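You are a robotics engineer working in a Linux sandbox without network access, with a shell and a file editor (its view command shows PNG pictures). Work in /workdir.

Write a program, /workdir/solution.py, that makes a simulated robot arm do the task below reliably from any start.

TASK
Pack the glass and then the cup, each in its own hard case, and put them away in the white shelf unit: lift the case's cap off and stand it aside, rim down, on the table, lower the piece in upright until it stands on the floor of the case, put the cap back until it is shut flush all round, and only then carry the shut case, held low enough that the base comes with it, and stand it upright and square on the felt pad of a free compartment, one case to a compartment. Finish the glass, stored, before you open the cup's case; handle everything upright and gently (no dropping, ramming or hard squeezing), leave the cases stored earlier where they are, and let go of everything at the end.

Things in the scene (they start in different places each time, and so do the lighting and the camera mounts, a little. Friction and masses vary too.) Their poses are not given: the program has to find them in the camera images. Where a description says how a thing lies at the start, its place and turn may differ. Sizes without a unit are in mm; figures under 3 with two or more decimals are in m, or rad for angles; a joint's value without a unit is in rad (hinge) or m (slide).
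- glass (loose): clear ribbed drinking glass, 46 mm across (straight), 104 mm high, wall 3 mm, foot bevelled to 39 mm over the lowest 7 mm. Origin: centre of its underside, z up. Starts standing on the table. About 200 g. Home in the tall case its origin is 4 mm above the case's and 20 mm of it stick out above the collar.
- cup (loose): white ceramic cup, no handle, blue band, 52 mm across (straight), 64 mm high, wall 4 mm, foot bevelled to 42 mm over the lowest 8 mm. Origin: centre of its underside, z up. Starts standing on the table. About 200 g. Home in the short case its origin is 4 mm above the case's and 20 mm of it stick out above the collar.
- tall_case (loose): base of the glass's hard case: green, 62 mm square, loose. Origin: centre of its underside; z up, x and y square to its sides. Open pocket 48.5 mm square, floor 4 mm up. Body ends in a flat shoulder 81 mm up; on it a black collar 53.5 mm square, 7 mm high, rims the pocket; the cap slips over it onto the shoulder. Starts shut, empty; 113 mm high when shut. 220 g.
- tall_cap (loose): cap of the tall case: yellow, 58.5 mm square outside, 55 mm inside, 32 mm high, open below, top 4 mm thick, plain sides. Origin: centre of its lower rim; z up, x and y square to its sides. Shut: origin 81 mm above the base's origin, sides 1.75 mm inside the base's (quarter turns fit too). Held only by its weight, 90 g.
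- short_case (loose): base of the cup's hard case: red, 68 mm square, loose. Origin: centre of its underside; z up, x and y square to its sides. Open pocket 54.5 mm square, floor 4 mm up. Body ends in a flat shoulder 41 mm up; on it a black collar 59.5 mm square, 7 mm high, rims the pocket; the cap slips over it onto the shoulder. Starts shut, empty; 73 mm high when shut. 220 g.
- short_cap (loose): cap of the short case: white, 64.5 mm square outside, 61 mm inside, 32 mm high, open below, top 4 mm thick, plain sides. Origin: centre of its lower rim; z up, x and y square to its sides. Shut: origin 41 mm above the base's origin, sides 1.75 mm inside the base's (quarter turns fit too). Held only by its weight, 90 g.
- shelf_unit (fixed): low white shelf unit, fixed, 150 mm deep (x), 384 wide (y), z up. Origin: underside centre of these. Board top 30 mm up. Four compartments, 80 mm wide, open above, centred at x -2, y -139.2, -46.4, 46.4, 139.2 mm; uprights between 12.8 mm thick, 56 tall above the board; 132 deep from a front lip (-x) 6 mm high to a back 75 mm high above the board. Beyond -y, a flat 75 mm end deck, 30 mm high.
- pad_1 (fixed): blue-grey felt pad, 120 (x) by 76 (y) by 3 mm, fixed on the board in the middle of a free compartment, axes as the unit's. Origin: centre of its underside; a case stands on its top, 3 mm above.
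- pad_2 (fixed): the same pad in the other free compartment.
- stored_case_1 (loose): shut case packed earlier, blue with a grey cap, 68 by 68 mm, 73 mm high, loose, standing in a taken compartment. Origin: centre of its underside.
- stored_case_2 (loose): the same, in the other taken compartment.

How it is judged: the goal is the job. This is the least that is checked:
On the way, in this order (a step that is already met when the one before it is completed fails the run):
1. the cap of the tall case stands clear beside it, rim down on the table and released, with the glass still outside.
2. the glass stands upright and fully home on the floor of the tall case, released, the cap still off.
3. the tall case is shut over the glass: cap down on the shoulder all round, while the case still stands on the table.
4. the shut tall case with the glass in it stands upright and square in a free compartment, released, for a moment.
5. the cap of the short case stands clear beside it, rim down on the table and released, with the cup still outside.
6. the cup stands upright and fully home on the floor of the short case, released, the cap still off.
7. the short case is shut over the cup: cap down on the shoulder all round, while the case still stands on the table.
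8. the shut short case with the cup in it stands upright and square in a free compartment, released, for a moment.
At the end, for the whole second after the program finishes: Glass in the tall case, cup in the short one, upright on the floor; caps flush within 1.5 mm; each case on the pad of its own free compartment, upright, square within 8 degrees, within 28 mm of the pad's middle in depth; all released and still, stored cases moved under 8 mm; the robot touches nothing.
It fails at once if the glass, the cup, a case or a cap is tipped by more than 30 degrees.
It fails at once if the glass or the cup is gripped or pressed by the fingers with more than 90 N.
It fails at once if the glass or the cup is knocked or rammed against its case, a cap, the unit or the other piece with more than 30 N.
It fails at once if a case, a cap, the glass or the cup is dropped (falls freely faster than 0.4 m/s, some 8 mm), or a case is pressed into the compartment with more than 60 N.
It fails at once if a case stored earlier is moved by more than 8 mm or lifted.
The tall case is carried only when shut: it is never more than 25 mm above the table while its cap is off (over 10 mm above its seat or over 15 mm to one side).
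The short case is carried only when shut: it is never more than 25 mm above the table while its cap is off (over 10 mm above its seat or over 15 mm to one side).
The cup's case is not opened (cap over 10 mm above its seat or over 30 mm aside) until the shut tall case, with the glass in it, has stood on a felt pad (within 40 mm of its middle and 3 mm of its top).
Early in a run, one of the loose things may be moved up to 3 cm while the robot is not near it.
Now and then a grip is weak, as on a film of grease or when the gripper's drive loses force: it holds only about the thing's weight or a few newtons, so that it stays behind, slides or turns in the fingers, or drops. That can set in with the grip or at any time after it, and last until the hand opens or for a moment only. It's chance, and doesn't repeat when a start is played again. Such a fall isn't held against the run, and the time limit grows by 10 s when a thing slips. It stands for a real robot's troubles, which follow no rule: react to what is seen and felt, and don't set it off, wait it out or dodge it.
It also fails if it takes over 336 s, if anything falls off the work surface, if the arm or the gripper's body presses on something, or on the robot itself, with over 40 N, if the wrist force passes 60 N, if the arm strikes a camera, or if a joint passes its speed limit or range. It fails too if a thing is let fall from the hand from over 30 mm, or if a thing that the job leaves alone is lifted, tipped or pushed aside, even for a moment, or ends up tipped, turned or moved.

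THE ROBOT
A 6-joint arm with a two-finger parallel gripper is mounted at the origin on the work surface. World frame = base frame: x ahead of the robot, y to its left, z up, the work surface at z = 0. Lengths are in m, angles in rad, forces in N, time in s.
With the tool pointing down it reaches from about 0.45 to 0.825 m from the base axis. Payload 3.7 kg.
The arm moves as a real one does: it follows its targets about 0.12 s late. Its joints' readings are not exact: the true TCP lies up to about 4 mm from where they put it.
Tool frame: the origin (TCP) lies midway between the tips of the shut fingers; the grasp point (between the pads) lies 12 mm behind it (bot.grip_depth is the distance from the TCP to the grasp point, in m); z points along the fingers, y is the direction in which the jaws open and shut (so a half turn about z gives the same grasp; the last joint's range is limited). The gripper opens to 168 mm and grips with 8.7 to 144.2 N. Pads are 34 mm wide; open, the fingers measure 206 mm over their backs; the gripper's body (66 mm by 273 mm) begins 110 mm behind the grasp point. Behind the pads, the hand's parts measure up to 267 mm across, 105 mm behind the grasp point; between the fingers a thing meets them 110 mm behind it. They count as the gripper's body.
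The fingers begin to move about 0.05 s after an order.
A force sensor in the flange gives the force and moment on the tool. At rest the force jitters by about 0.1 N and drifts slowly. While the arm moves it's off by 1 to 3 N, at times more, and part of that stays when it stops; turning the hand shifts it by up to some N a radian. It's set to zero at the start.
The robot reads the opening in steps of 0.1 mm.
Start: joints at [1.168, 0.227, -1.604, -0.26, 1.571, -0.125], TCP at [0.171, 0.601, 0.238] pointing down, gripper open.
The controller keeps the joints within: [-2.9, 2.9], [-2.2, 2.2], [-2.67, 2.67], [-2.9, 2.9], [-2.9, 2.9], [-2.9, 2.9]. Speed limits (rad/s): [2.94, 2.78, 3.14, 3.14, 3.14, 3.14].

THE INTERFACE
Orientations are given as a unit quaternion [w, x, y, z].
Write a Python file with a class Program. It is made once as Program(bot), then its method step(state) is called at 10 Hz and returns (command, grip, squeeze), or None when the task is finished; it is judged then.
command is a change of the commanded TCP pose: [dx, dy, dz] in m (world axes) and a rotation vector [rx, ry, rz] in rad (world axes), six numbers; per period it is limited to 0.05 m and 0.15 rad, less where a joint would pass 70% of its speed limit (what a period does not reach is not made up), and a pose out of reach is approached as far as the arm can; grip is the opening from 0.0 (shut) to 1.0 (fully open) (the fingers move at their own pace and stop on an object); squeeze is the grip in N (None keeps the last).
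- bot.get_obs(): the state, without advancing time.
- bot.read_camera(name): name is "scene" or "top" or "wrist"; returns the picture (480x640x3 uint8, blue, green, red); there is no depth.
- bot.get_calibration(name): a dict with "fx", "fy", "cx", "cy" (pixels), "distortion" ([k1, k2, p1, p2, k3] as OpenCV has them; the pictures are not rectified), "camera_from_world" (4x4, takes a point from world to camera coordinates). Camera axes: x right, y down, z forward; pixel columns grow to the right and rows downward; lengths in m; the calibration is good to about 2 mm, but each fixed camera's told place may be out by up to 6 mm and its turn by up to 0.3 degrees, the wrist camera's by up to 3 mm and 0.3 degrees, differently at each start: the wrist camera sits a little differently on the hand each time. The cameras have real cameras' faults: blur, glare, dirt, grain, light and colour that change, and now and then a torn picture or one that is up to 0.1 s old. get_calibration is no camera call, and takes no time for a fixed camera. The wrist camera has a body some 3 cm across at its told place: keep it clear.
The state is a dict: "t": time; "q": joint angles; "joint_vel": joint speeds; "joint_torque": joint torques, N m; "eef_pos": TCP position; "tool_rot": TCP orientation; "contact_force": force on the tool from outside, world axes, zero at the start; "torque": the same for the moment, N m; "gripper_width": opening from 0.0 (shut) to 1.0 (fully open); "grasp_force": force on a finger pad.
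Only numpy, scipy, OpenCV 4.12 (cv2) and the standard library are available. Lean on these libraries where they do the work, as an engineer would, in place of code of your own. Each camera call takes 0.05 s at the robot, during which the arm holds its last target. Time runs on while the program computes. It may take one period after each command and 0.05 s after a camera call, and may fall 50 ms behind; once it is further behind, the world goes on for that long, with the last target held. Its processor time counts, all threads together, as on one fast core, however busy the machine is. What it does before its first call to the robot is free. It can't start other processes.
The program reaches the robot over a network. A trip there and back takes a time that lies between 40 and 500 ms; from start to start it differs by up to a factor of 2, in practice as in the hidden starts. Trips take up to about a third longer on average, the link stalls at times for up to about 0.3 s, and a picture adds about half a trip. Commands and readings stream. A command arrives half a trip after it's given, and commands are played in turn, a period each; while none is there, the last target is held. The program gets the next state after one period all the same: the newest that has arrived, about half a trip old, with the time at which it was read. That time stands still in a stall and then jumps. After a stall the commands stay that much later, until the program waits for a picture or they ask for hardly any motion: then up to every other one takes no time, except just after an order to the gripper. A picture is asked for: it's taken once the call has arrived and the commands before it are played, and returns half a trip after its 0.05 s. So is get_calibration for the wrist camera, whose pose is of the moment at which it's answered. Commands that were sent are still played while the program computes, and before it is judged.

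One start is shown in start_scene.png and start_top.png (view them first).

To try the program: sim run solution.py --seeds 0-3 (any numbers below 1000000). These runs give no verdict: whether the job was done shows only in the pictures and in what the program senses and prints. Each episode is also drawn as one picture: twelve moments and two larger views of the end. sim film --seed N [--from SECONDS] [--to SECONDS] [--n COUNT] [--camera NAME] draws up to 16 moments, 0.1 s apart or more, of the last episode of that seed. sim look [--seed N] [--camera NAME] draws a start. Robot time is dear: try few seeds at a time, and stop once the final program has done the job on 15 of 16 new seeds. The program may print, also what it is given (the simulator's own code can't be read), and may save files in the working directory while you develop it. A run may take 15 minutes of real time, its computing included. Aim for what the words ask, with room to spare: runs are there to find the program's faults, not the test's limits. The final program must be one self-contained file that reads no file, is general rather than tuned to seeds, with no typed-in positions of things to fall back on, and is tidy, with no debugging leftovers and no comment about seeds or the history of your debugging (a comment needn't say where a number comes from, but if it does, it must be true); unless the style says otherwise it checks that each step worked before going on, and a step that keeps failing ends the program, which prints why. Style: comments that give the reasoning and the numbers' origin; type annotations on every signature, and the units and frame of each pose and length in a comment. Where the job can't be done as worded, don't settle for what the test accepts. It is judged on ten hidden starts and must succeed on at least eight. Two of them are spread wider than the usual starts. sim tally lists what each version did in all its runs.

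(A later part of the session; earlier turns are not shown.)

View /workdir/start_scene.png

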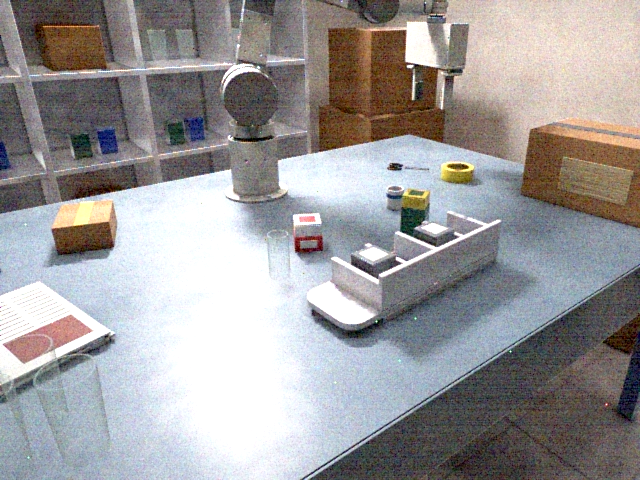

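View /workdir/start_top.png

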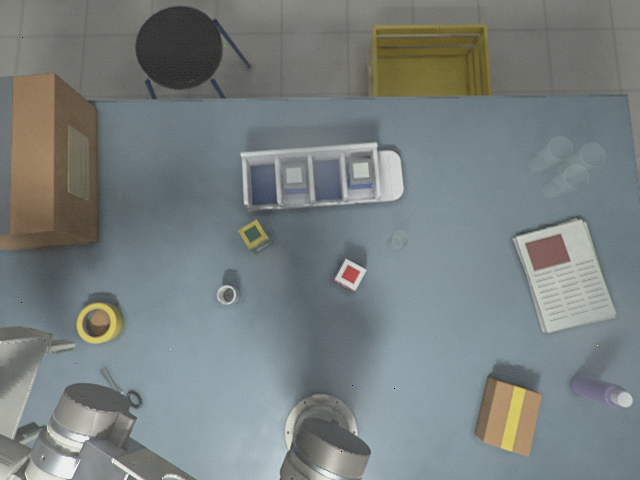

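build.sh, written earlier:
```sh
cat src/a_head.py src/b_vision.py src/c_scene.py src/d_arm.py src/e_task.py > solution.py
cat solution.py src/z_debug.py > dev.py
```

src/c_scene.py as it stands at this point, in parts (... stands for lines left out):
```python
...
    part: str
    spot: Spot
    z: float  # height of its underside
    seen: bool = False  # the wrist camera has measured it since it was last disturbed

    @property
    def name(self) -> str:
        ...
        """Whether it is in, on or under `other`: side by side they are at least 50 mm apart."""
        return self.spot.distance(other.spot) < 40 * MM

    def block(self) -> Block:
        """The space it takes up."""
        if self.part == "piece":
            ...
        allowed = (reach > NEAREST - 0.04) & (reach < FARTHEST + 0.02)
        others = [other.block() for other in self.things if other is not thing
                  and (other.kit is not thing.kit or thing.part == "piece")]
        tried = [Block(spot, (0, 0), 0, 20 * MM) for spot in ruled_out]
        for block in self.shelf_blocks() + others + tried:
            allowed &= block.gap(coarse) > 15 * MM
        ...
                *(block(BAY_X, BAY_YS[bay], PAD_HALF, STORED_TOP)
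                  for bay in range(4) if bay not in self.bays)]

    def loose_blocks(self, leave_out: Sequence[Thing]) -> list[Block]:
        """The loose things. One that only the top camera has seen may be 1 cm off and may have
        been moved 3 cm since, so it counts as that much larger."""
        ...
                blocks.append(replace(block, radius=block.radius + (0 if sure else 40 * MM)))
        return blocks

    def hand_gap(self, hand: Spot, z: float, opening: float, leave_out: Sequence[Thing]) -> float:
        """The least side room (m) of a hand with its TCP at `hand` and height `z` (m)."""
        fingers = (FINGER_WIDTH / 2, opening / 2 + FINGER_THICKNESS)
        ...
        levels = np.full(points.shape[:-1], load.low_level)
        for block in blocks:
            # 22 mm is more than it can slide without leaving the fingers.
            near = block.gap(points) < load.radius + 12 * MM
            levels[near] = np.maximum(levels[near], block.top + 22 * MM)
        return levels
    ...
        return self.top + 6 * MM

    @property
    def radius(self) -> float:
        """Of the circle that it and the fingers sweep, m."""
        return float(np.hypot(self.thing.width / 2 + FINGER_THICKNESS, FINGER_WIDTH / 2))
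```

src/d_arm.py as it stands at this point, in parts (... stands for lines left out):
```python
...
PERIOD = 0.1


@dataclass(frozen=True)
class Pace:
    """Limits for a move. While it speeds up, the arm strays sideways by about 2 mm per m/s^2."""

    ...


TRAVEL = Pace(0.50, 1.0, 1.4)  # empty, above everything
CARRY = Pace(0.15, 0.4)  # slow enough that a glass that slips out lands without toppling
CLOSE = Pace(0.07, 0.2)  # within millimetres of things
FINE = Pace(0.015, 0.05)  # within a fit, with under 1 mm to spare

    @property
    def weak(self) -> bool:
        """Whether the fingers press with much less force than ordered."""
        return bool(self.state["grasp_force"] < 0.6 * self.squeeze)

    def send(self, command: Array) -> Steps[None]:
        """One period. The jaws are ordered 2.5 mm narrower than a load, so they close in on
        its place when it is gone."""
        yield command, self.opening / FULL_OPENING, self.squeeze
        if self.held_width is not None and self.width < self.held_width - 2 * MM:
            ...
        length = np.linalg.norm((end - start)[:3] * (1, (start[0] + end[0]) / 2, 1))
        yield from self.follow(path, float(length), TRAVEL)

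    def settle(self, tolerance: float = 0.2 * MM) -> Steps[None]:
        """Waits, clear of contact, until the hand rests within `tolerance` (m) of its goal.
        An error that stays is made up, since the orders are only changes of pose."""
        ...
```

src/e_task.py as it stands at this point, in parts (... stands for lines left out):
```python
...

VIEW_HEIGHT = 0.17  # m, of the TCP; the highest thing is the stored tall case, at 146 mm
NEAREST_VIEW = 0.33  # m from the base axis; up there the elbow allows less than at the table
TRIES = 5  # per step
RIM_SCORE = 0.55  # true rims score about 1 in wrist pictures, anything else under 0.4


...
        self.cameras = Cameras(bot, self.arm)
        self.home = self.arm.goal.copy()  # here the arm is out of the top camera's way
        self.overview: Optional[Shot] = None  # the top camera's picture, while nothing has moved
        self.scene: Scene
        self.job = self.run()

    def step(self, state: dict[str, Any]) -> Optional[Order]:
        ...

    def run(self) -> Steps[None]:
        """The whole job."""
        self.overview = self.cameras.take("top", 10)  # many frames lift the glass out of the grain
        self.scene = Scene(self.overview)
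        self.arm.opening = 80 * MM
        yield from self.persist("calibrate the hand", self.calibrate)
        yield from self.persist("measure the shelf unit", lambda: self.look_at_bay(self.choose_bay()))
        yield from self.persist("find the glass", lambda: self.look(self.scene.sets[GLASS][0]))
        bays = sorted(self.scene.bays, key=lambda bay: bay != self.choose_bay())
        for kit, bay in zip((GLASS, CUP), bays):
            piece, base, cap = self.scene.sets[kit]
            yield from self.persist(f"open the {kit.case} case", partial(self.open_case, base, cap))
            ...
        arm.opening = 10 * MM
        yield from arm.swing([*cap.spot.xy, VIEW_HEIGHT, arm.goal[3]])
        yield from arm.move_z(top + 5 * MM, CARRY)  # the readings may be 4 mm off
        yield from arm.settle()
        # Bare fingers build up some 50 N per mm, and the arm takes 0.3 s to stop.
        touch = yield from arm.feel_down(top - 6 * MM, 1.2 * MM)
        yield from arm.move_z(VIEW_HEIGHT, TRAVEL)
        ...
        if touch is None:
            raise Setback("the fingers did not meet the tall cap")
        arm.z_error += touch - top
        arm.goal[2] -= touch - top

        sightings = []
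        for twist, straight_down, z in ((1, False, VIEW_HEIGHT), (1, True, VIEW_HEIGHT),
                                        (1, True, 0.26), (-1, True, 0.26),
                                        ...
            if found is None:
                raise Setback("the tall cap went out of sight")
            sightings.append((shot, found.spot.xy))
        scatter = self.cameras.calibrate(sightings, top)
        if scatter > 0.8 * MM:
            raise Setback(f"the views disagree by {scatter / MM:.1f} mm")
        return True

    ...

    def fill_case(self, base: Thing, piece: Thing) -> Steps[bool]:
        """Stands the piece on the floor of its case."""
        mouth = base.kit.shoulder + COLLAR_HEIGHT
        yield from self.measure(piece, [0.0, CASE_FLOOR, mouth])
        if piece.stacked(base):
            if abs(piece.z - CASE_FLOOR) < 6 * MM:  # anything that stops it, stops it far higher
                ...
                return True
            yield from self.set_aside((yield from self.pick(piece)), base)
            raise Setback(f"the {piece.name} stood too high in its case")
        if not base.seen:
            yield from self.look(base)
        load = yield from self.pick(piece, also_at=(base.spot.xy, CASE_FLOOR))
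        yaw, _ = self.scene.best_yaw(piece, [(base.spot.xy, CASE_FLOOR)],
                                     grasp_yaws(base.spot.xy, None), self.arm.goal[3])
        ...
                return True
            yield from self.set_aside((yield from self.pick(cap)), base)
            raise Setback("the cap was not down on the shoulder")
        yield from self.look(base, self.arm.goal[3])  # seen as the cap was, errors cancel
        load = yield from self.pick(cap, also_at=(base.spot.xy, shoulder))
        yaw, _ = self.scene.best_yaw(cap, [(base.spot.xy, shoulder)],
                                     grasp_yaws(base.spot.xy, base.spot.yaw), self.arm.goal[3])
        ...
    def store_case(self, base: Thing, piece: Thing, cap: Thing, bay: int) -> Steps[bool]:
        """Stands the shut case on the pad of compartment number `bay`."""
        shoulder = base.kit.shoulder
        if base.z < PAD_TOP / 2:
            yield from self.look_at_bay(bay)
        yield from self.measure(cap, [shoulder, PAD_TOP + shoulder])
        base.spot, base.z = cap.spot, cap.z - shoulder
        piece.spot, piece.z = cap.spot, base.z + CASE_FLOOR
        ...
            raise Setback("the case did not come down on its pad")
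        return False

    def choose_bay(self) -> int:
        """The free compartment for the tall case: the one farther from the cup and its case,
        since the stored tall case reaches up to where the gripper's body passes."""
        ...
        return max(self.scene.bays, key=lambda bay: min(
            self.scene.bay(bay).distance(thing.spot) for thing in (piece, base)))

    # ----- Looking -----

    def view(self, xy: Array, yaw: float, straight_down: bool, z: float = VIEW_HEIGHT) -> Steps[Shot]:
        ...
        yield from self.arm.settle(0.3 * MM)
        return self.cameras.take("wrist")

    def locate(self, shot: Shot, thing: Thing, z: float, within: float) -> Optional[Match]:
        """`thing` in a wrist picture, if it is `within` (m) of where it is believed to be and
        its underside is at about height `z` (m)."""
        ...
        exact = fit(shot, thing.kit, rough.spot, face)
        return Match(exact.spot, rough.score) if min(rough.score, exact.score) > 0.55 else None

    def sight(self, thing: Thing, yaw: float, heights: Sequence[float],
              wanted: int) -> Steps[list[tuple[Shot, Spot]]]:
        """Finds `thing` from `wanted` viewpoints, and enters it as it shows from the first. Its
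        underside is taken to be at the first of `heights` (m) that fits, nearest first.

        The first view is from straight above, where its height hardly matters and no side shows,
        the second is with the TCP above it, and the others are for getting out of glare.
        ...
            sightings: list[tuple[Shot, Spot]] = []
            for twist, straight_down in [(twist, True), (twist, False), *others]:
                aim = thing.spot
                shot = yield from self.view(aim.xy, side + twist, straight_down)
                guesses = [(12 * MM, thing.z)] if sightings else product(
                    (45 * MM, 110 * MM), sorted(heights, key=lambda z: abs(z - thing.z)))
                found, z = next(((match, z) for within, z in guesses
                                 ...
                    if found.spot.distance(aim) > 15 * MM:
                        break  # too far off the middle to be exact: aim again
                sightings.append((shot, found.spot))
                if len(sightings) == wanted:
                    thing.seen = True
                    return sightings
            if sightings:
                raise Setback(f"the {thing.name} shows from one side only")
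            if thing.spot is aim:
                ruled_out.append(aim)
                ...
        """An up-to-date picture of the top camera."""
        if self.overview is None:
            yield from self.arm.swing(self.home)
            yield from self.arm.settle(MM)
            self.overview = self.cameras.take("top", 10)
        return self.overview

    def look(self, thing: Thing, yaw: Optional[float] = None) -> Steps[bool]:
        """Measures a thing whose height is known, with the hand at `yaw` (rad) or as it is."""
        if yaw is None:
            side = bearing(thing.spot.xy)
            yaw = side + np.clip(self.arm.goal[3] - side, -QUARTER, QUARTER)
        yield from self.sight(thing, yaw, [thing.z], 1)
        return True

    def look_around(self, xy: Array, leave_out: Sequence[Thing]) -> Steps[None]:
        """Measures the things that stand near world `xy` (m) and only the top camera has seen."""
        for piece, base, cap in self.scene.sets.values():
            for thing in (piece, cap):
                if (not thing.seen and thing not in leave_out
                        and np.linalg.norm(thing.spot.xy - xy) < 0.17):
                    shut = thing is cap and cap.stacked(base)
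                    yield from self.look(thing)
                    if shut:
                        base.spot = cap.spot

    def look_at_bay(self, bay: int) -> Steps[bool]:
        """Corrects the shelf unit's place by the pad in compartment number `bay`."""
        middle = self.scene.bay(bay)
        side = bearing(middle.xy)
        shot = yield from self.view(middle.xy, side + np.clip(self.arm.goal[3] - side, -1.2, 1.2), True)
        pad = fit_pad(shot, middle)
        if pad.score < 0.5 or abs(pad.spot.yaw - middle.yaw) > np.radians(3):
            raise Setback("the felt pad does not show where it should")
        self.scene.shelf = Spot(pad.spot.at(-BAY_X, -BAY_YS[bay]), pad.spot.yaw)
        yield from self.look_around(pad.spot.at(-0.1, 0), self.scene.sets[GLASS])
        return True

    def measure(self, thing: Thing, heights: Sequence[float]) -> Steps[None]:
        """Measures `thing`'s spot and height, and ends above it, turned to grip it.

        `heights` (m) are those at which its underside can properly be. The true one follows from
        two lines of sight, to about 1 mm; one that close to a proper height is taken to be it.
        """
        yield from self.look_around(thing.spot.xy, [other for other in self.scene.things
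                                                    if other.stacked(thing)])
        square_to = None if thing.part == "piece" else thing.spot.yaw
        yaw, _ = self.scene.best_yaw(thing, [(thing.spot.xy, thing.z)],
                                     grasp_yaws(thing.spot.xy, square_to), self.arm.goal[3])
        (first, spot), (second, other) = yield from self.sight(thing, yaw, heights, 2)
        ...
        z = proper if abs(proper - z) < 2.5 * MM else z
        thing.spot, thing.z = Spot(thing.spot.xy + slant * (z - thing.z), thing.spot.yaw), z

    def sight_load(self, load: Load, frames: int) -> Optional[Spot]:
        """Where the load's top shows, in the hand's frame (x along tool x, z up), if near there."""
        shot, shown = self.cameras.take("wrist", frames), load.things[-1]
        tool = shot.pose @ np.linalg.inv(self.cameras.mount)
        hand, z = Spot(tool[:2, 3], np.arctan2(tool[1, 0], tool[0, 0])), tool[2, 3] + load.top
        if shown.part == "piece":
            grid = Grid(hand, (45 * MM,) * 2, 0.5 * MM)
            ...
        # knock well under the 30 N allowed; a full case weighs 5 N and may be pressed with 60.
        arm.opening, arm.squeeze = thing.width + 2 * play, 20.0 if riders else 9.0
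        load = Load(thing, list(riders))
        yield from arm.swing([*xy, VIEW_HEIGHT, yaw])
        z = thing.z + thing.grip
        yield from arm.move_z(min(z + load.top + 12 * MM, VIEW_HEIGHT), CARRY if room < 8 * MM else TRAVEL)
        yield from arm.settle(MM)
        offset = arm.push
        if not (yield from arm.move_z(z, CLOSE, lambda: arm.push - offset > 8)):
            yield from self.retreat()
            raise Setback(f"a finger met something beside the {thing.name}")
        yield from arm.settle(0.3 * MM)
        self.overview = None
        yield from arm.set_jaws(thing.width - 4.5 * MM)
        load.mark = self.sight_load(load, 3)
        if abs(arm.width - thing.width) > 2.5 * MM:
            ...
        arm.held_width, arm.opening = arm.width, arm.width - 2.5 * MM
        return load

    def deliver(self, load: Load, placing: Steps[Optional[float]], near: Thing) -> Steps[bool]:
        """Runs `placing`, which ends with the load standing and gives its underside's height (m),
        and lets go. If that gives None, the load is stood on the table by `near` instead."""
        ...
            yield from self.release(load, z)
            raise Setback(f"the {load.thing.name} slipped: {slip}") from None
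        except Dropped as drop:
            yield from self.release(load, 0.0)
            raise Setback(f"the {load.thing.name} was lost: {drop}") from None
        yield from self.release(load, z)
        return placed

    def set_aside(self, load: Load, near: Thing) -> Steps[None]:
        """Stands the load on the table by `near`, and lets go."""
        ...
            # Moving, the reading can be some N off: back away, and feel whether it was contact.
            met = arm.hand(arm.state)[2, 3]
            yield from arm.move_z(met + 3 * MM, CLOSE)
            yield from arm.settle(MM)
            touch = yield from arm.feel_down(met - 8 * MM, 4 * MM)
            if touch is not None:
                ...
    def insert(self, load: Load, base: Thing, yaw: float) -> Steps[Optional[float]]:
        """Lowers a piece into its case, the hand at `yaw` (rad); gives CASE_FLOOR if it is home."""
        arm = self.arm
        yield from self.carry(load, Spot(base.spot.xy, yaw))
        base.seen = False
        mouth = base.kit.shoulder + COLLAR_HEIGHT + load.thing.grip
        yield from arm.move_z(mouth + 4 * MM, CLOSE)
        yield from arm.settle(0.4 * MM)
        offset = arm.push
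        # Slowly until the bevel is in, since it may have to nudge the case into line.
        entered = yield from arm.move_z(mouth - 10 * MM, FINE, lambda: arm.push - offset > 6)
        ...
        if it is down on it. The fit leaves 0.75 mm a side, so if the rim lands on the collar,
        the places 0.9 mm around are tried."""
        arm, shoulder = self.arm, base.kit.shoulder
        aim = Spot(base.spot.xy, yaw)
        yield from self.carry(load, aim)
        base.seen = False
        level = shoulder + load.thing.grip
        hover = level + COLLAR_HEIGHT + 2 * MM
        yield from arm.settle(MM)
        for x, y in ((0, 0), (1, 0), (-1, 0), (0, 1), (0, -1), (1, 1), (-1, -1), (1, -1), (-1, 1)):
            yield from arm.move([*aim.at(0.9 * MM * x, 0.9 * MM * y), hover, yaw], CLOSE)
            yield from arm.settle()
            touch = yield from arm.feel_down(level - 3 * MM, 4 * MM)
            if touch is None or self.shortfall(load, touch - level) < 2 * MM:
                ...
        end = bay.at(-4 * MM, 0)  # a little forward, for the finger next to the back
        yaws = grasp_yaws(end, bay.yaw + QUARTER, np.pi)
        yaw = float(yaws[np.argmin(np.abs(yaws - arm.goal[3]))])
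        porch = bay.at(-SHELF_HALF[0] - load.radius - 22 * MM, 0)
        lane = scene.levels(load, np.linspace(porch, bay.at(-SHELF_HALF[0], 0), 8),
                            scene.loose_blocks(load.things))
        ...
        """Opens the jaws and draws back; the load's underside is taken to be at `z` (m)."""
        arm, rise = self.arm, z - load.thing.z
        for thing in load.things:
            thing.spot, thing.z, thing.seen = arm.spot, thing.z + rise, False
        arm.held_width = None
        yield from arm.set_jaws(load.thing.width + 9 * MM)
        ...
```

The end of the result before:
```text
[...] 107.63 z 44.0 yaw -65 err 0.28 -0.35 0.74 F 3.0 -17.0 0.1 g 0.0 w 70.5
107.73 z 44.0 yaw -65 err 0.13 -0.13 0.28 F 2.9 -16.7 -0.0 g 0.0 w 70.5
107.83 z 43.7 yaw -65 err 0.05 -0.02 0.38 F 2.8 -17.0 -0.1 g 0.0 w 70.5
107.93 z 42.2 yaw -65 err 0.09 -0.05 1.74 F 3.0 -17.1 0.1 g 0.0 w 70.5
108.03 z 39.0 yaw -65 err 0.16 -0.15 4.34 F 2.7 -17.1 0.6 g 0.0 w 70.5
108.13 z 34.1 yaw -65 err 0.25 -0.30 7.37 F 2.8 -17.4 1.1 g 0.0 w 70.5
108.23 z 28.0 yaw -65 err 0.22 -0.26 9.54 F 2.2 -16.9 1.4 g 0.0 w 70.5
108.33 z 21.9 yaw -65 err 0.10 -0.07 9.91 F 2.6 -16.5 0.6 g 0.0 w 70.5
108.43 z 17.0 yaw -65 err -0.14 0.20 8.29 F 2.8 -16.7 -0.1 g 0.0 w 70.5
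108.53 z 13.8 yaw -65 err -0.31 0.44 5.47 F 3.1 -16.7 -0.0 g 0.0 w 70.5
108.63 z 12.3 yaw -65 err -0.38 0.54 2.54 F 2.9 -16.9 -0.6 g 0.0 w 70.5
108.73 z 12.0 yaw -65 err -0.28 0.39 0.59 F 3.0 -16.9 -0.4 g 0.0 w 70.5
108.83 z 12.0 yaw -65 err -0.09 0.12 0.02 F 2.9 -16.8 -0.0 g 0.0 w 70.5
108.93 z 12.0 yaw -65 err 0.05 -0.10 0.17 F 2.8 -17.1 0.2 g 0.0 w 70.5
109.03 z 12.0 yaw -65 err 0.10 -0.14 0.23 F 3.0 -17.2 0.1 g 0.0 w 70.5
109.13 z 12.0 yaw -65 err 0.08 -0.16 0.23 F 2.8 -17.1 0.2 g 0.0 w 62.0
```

```bash
cd /workdir; cat > ed.py <<'E'
def edit(f,pairs):
    s=open(f).read()
    for a,b in pairs:
        if isinstance(a,tuple):
            i=s.index(a[0]); j=s.index(a[1],i); s=s[:i]+b+s[j:]
        else:
            assert s.count(a)==1,(s.count(a),a)
            s=s.replace(a,b)
    open(f,'w').write(s)
E
python3 - <<'E'
from ed import edit
edit('src/c_scene.py',[
("    seen: bool = False  # the wrist camera has measured it since it was last disturbed\n",
 "    seen: bool = False  # the wrist camera has found it since it was last disturbed\n    measured: bool = False  # and its height has been checked too\n"),
('''    def block(self) -> Block:''','''    def doubt(self) -> None:
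        """Notes that it may have moved."""
        self.seen = self.measured = False

    def block(self) -> Block:'''),
(("    def loose_blocks(","    def hand_gap("),'''    def sure_of(self, thing: Thing) -> bool:
        """Whether the wrist camera has found `thing`, or what it is stacked with, where it is."""
        return any(other.seen and other.stacked(thing) for other in self.things)

    def loose_blocks(self, leave_out: Sequence[Thing]) -> list[Block]:
        """The loose things. One that only the top camera has seen may be 1 cm off and may have
        been moved 3 cm since, so it counts as that much larger."""
        return [thing.block(0.0 if self.sure_of(thing) else 40 * MM)
                for thing in self.things if thing not in leave_out]

'''),
(("    def block(self) -> Block:","@dataclass(frozen=True)\nclass Block"),'''    def block(self, margin: float = 0.0) -> Block:
        """The space it takes up, with `margin` (m) all round."""
        if self.part == "piece":
            return Block(self.spot, (0, 0), self.z + self.face, self.width / 2 + margin)
        collar = COLLAR_HEIGHT if self.part == "base" else 0
        return Block(self.spot, (self.width / 2,) * 2, self.z + self.face + collar, margin)


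'''),
("Block(spot, (0, 0), 0, 20 * MM) for spot in ruled_out","Block(spot, (0, 0), 0, 40 * MM) for spot in ruled_out"),
("load.radius + 12 * MM","load.radius + 14 * MM"),
])
edit('src/d_arm.py',[
("CARRY = Pace(0.15, 0.4)","CARRY = Pace(0.18, 0.5, 0.8)"),
("< 0.6 * self.squeeze)","< 0.85 * self.squeeze)"),("press with much less force","press with clearly less force"),
('''One period. The jaws are ordered 2.5 mm narrower than a load, so they close in on
        its place when it is gone.''','''One period. The jaws are ordered at least 2.5 mm narrower than a load, so they close
        in on its place when it is gone.'''),
(("    def settle(","    def tare("),'''    def settle(self, tolerance: float = 2 * MM) -> Steps[None]:
        """Waits, clear of contact, until the hand rests within `tolerance` (m) of its goal.

        Friction in the joints holds it up to 1.5 mm off for about a second. An error that lasts
        longer is made up, since the orders are only changes of pose.
        """
        wanted = Rotation.from_euler("xz", [np.pi, self.goal[3]])
        stuck, before = 0, np.full(6, np.inf)
        for _ in range(100):
            yield from self.tick()
            if not self.fresh:
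                continue
            hand = self.hand(self.state)
            twist = (wanted * Rotation.from_matrix(hand[:3, :3]).inv()).as_rotvec()
            error = np.append(self.goal[:3] - hand[:3, 3], twist)
            scaled = error * (1, 1, 1, 0.1, 0.1, 0.1)  # a turn counts as the shift 0.1 m away
            still, before = np.linalg.norm(scaled - before) < 0.15 * MM, scaled
            if still and np.linalg.norm(scaled) < tolerance:
                return
            stuck = stuck + 1 if still else 0
            if stuck == 15:
                yield from self.send(np.clip(error, -10 * MM, 10 * MM))
                stuck = 0
        raise Failure(f"the arm cannot reach {np.round(self.goal, 3)}")

'''),
])
edit('src/e_task.py',[
("        self.scene: Scene\n","        self.last_view: Optional[Shot] = None  # the wrist camera's, likewise\n        self.scene: Scene\n"),
('''self.overview = self.cameras.take("top", 10)  # many frames lift the glass out of the grain
        self.scene = Scene(self.overview)''','''self.overview = self.cameras.take("top", TOP_FRAMES)
        self.scene = Scene(self.overview)'''),
('self.cameras.take("top", 10)','self.cameras.take("top", TOP_FRAMES)'),
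("TRIES = 5  # per step\n","TRIES = 6  # per step\nTOP_FRAMES = 14  # so many are averaged to lift the glass out of the top camera's grain\n"),
('''        yield from self.persist("measure the shelf unit", lambda: self.look_at_bay(self.choose_bay()))
        yield from self.persist("find the glass", lambda: self.look(self.scene.sets[GLASS][0]))
        bays = sorted(self.scene.bays, key=lambda bay: bay != self.choose_bay())
        for kit, bay in zip((GLASS, CUP), bays):''','''        bays = self.allot_bays()
        yield from self.persist("measure the shelf unit", partial(self.measure_shelf, bays[0]))
        # The top camera can mistake the glass, and nothing is carried until its place is certain.
        yield from self.persist("find the glass", partial(self.look, self.scene.sets[GLASS][0]))
        for kit, bay in zip((GLASS, CUP), bays):'''),
("        yield from arm.settle()\n        # Bare fingers build up some 50 N per mm, and the arm takes 0.3 s to stop.\n        touch = yield from arm.feel_down(top - 6 * MM, 1.2 * MM)",
 "        yield from arm.settle(0.3 * MM)\n        # Bare fingers build up as much as 50 N per mm, and the arm takes 0.3 s to stop.\n        touch = yield from arm.feel_down(top - 6 * MM, 1.8 * MM)"),
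("        arm.goal[2] -= touch - top\n","        arm.goal[2] -= touch - top\n        self.last_view = None\n"),
("        scatter = self.cameras.calibrate(sightings, top)\n","        scatter = self.cameras.calibrate(sightings, top)\n        self.last_view = None\n"),
("        mouth = base.kit.shoulder + COLLAR_HEIGHT\n        yield from self.measure(piece, [0.0, CASE_FLOOR, mouth])",
 "        if not base.seen:\n            yield from self.look(base)\n        yield from self.measure(piece, [0.0, CASE_FLOOR, base.kit.shoulder + COLLAR_HEIGHT])"),
("        if not base.seen:\n            yield from self.look(base)\n        load = yield","        load = yield"),
("        yield from self.look(base, self.arm.goal[3])  # seen as the cap was, errors cancel\n","        if not base.seen:\n            yield from self.look(base)\n"),
("        if base.z < PAD_TOP / 2:\n            yield from self.look_at_bay(bay)\n",""),
(("    def choose_bay(","    # ----- Looking"),'''    def allot_bays(self) -> list[int]:
        """The free compartments for the tall and the short case. The tall one goes farther from
        the cup and its case, since it then reaches up to where the gripper's body passes."""
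        piece, base, _ = self.scene.sets[CUP]
        return sorted(self.scene.bays, key=lambda bay: -min(
            self.scene.bay(bay).distance(thing.spot) for thing in (piece, base)))

    def measure_shelf(self, bay: int) -> Steps[bool]:
        """Corrects the shelf unit's place by the pad in compartment number `bay`."""
        middle = self.scene.bay(bay)
        shot = yield from self.view(middle.xy, self.easy_yaw(middle.xy), True)
        pad = fit_pad(shot, middle)
        if pad.score < 0.5 or abs(pad.spot.yaw - middle.yaw) > np.radians(3):
            self.last_view = None
            raise Setback("the felt pad does not show where it should")
        self.scene.shelf = Spot(pad.spot.at(-BAY_X, -BAY_YS[bay]), pad.spot.yaw)
        return True

'''),
(("    def view(","    def locate("),'''    def easy_yaw(self, xy: Array) -> float:
        """A yaw (rad) for the hand at world `xy` (m) that leaves the last joint about as it is."""
        return bearing(xy) + float(np.clip(self.arm.goal[3] - bearing(self.arm.goal), -QUARTER, QUARTER))

    def view(self, xy: Array, yaw: float, straight_down: bool, z: float = VIEW_HEIGHT) -> Steps[Shot]:
        """A wrist picture with the camera, or else the TCP, above world `xy` (m)."""
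        ahead, aside = self.cameras.mount[:2, 3] * straight_down
        tcp = Spot(xy, yaw).at(-ahead, aside)  # tool y points to the right of tool x
        tcp *= np.clip(np.linalg.norm(tcp), NEAREST_VIEW, FARTHEST - 0.03) / np.linalg.norm(tcp)
        yield from self.arm.swing([*tcp, z, yaw])
        yield from self.arm.settle()
        self.last_view = self.cameras.take("wrist")
        return self.last_view

'''),
("                shot = yield from self.view(aim.xy, side + twist, straight_down)\n",
'''                shot = self.last_view  # a base and the piece in it share one picture
                if not (straight_down and shot and np.linalg.norm(shot.pose[:2, 3] - aim.xy) < 8 * MM):
                    shot = yield from self.view(aim.xy, side + twist, straight_down)
'''),
('''    def sight(self, thing: Thing, yaw: float, heights: Sequence[float],
              wanted: int) -> Steps[list[tuple[Shot, Spot]]]:
        """Finds `thing` from `wanted` viewpoints, and enters it as it shows from the first. Its
        underside is taken to be at the first of `heights` (m) that fits, nearest first.
''','''    def sight(self, thing: Thing, yaw: float, heights: Sequence[float]) -> Steps[list[tuple[Shot, Spot]]]:
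        """Finds `thing` and enters it as it first shows, at the nearest of the `heights` (m, of its
        underside) that fits. If its height is still in doubt, it is sighted a second time.
'''),
("                if len(sightings) == wanted:","                on_table = thing.z == 0 and self.scene.stands_alone(thing)\n                if len(sightings) == 2 or len(heights) == 1 or on_table:"),
("            if sightings:\n                raise","            self.last_view = None\n            if sightings:\n                raise"),
(("    def look(self","    def sight_load("),'''    def look(self, thing: Thing, yaw: Optional[float] = None) -> Steps[bool]:
        """Finds a thing whose height is known, with the hand at `yaw` (rad) if that is given."""
        yield from self.sight(thing, self.easy_yaw(thing.spot.xy) if yaw is None else yaw, [thing.z])
        return True

    def look_around(self, centre: Thing) -> Steps[None]:
        """Finds the things that stand near `centre` and whose places are not certain."""
        for piece, base, cap in self.scene.sets.values():
            for thing in (cap, piece, base):  # of a stack, the top shows
                if (not self.scene.sure_of(thing) and not thing.stacked(centre)
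                        and thing.spot.distance(centre.spot) < 0.17):
                    stack = [other for other in (cap, piece, base) if other.stacked(thing)]
                    yield from self.look(thing)
                    for other in stack:
                        other.spot = thing.spot

    def measure(self, thing: Thing, heights: Sequence[float]) -> Steps[None]:
        """Measures `thing`'s spot and height, unless that is done and nothing has touched it since.

        `heights` (m) are those at which its underside can properly be. The true one follows from
        two lines of sight, to about 1 mm; one close to a proper height is taken to be that.
        """
        if thing.measured:
            return
        yield from self.look_around(thing)
        square_to = None if thing.part == "piece" else thing.spot.yaw
        yaw, _ = self.scene.best_yaw(thing, [(thing.spot.xy, thing.z)],
                                     grasp_yaws(thing.spot.xy, square_to), self.arm.goal[3])
        sightings = yield from self.sight(thing, yaw, heights)
        if len(sightings) == 2:
            (first, spot), (second, other) = sightings
            face = thing.z + thing.face
            slant = first.slant(spot.xy, face)
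            closing = slant - second.slant(other.xy, face)
            z = thing.z + float((other.xy - spot.xy) @ closing / (closing @ closing))
            proper = min(heights, key=lambda height: abs(height - z))
            z = proper if abs(proper - z) < 2.5 * MM else z
            thing.spot, thing.z = Spot(spot.xy + slant * (z - thing.z), spot.yaw), z
        thing.measured = True

'''),
('''    def sight_load(self, load: Load, frames: int) -> Optional[Spot]:
        """Where the load's top shows, in the hand's frame (x along tool x, z up), if near there."""''',
'''    def sight_load(self, load: Load, frames: int, below: float = 0.0) -> Optional[Spot]:
        """Where the load's top shows in the hand's frame (m; x along tool x, z up), if it is near
        the middle and `below` (m) its place in the closed hand."""'''),
("        hand, z = Spot(tool[:2, 3], np.arctan2(tool[1, 0], tool[0, 0])), tool[2, 3] + load.top","        hand = Spot(tool[:2, 3], np.arctan2(tool[1, 0], tool[0, 0]))\n        z = tool[2, 3] + load.top - below"),
(("        yield from arm.swing([*xy, VIEW_HEIGHT, yaw])","    def deliver("),'''        z, above = thing.z + thing.grip, load.top + 12 * MM
        yield from arm.swing([*xy, VIEW_HEIGHT, yaw])
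        yield from arm.move_z(z + above, CARRY if room < 8 * MM else TRAVEL)
        yield from arm.settle(min(2 * MM, play / 3))
        self.overview = self.last_view = None
        for moved in load.things:
            moved.measured = False
        # A finger that landed on it would pass 60 N before the arm could stop, so look first.
        below = self.sight_load(load, 1, above) or self.sight_load(load, 3, above)
        off = thing.part != "piece" if below is None else np.linalg.norm(below.xy) > 4 * MM
        offset = arm.push
        if off or not (yield from arm.move_z(z, CLOSE, lambda: arm.push - offset > 8)):
            yield from self.retreat()
            raise Setback(f"the {thing.name} is not where it was, or something is in the way")
        yield from arm.settle(0.6 * MM)
        # Ordered only a little narrower than a base: should it slide out, the jaws then cannot
        # catch its cap, which is 3.5 mm narrower.
        yield from arm.set_jaws(thing.width - (2.8 if riders else 5.0) * MM)
        load.mark = self.sight_load(load, 3)
        yield from arm.tick()
        if abs(arm.width - thing.width) > 2.2 * MM or arm.weak:
            fault = f"{arm.width / MM:.1f} mm wide, {arm.state['grasp_force']:.1f} N"
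            yield from self.release(load, thing.z)
            raise Setback(f"the grip on the {thing.name} is not sound ({fault})")
        arm.held_width = arm.width
        return load

'''),
('''            yield from self.release(load, 0.0)
''','''            yield from self.release(load, 0.0)
            for thing in self.scene.things:  # it may have knocked what is near
                if thing.spot.distance(self.arm.spot) < 0.1 and thing.kit is load.thing.kit:
                    thing.doubt()
'''),
("        yield from self.carry(load, Spot(base.spot.xy, yaw))\n        base.seen = False","        yield from self.carry(load, load.hand_for(base.spot.xy, yaw))\n        base.doubt()"),
("        aim = Spot(base.spot.xy, yaw)\n        yield from self.carry(load, aim)\n        base.seen = False","        aim = load.hand_for(base.spot.xy, yaw)\n        yield from self.carry(load, aim)\n        base.doubt()"),
("        yield from arm.settle(MM)\n        for x, y in","        for x, y in"),
("            yield from arm.settle()\n            touch = yield from arm.feel_down(level - 3 * MM, 4 * MM)","            yield from arm.settle(0.25 * MM)\n            touch = yield from arm.feel_down(level - 3 * MM, 4 * MM)"),
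("        yield from arm.settle(0.4 * MM)\n","        yield from arm.settle(0.6 * MM)\n"),
("            yield from arm.settle(MM)\n            yield from arm.move([*end, arm.goal[2], yaw], CLOSE)","            yield from arm.settle()\n            yield from arm.move([*end, arm.goal[2], yaw], Pace(0.1, 0.2))"),
("        yield from arm.settle(MM)\n        if (yield from self.lower(load, PAD_TOP))","        yield from arm.settle()\n        if (yield from self.lower(load, PAD_TOP))"),
("            yield from arm.settle(MM)\n            touch","            yield from arm.settle()\n            touch"),
("            yield from self.arm.settle(MM)\n","            yield from self.arm.settle()\n"),
("            thing.spot, thing.z, thing.seen = arm.spot, thing.z + rise, False","            thing.spot, thing.z = arm.spot, thing.z + rise\n            thing.doubt()"),
("porch = bay.at(-SHELF_HALF[0] - load.radius - 22 * MM, 0)","porch = bay.at(-SHELF_HALF[0] - load.radius - 24 * MM, 0)"),
])
edit('src/c_scene.py',[
("    def loose_blocks(",'''    def stands_alone(self, thing: Thing) -> bool:
        """Whether there is nothing but the table for `thing` to stand on."""
        others = [other.block() for other in self.things if other is not thing]
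        return all(block.gap(thing.spot.xy) > thing.width / 2 for block in self.shelf_blocks() + others)

    def loose_blocks('''),
('''    @property
    def radius(self) -> float:''','''    def hand_for(self, xy: Array, yaw: float) -> Spot:
        """Where the hand, at `yaw` (rad), has to be for the load to be at world `xy` (m)."""
        offset = np.zeros(2) if self.mark is None else np.clip(self.mark.xy, -2 * MM, 2 * MM)
        return Spot(Spot(xy, yaw).at(*-offset), yaw)

    @property
    def radius(self) -> float:'''),
])
E
sh build.sh; cat > run.sh <<'E'
for s in "$@"; do sim run dev.py --seeds $s > out_$s.txt 2>&1 & sleep 2; done; wait; for s in "$@"; do cat out_$s.txt; done
E
time sh run.sh 2 13
```

```text
seed 2: ran (256.98 s, 5.72 s of it while the program computed)
  peaks (forces smoothed over 0.04 s; joint_speed as a share of its limit): {'wrist_N': 14.15, 'joint_speed': 0.48}
  printed:
    dir d/r2
      49.2 s  setback in 'open the tall case': the tall case's cap slipped: it has moved in the fingers
      91.0 s  setback in 'put the glass in': the glass caught on its case
     142.7 s  setback in 'store the tall case': the tall case's base slipped: it has moved in the fingers
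     255.1 s  both cases are packed and stored
seed 2 drawn, picture: /workdir/pics/film_28_2.png
1 run
seed 13: ran (220.24 s, 5.66 s of it while the program computed)
  peaks (forces smoothed over 0.04 s; joint_speed as a share of its limit): {'wrist_N': 19.78, 'joint_speed': 0.48}
  printed:
    dir d/r3
     218.4 s  both cases are packed and stored
seed 13 drawn, picture: /workdir/pics/film_29_13.png
1 run

real	5m32.972s
user	0m0.094s
sys	0m0.039s
```

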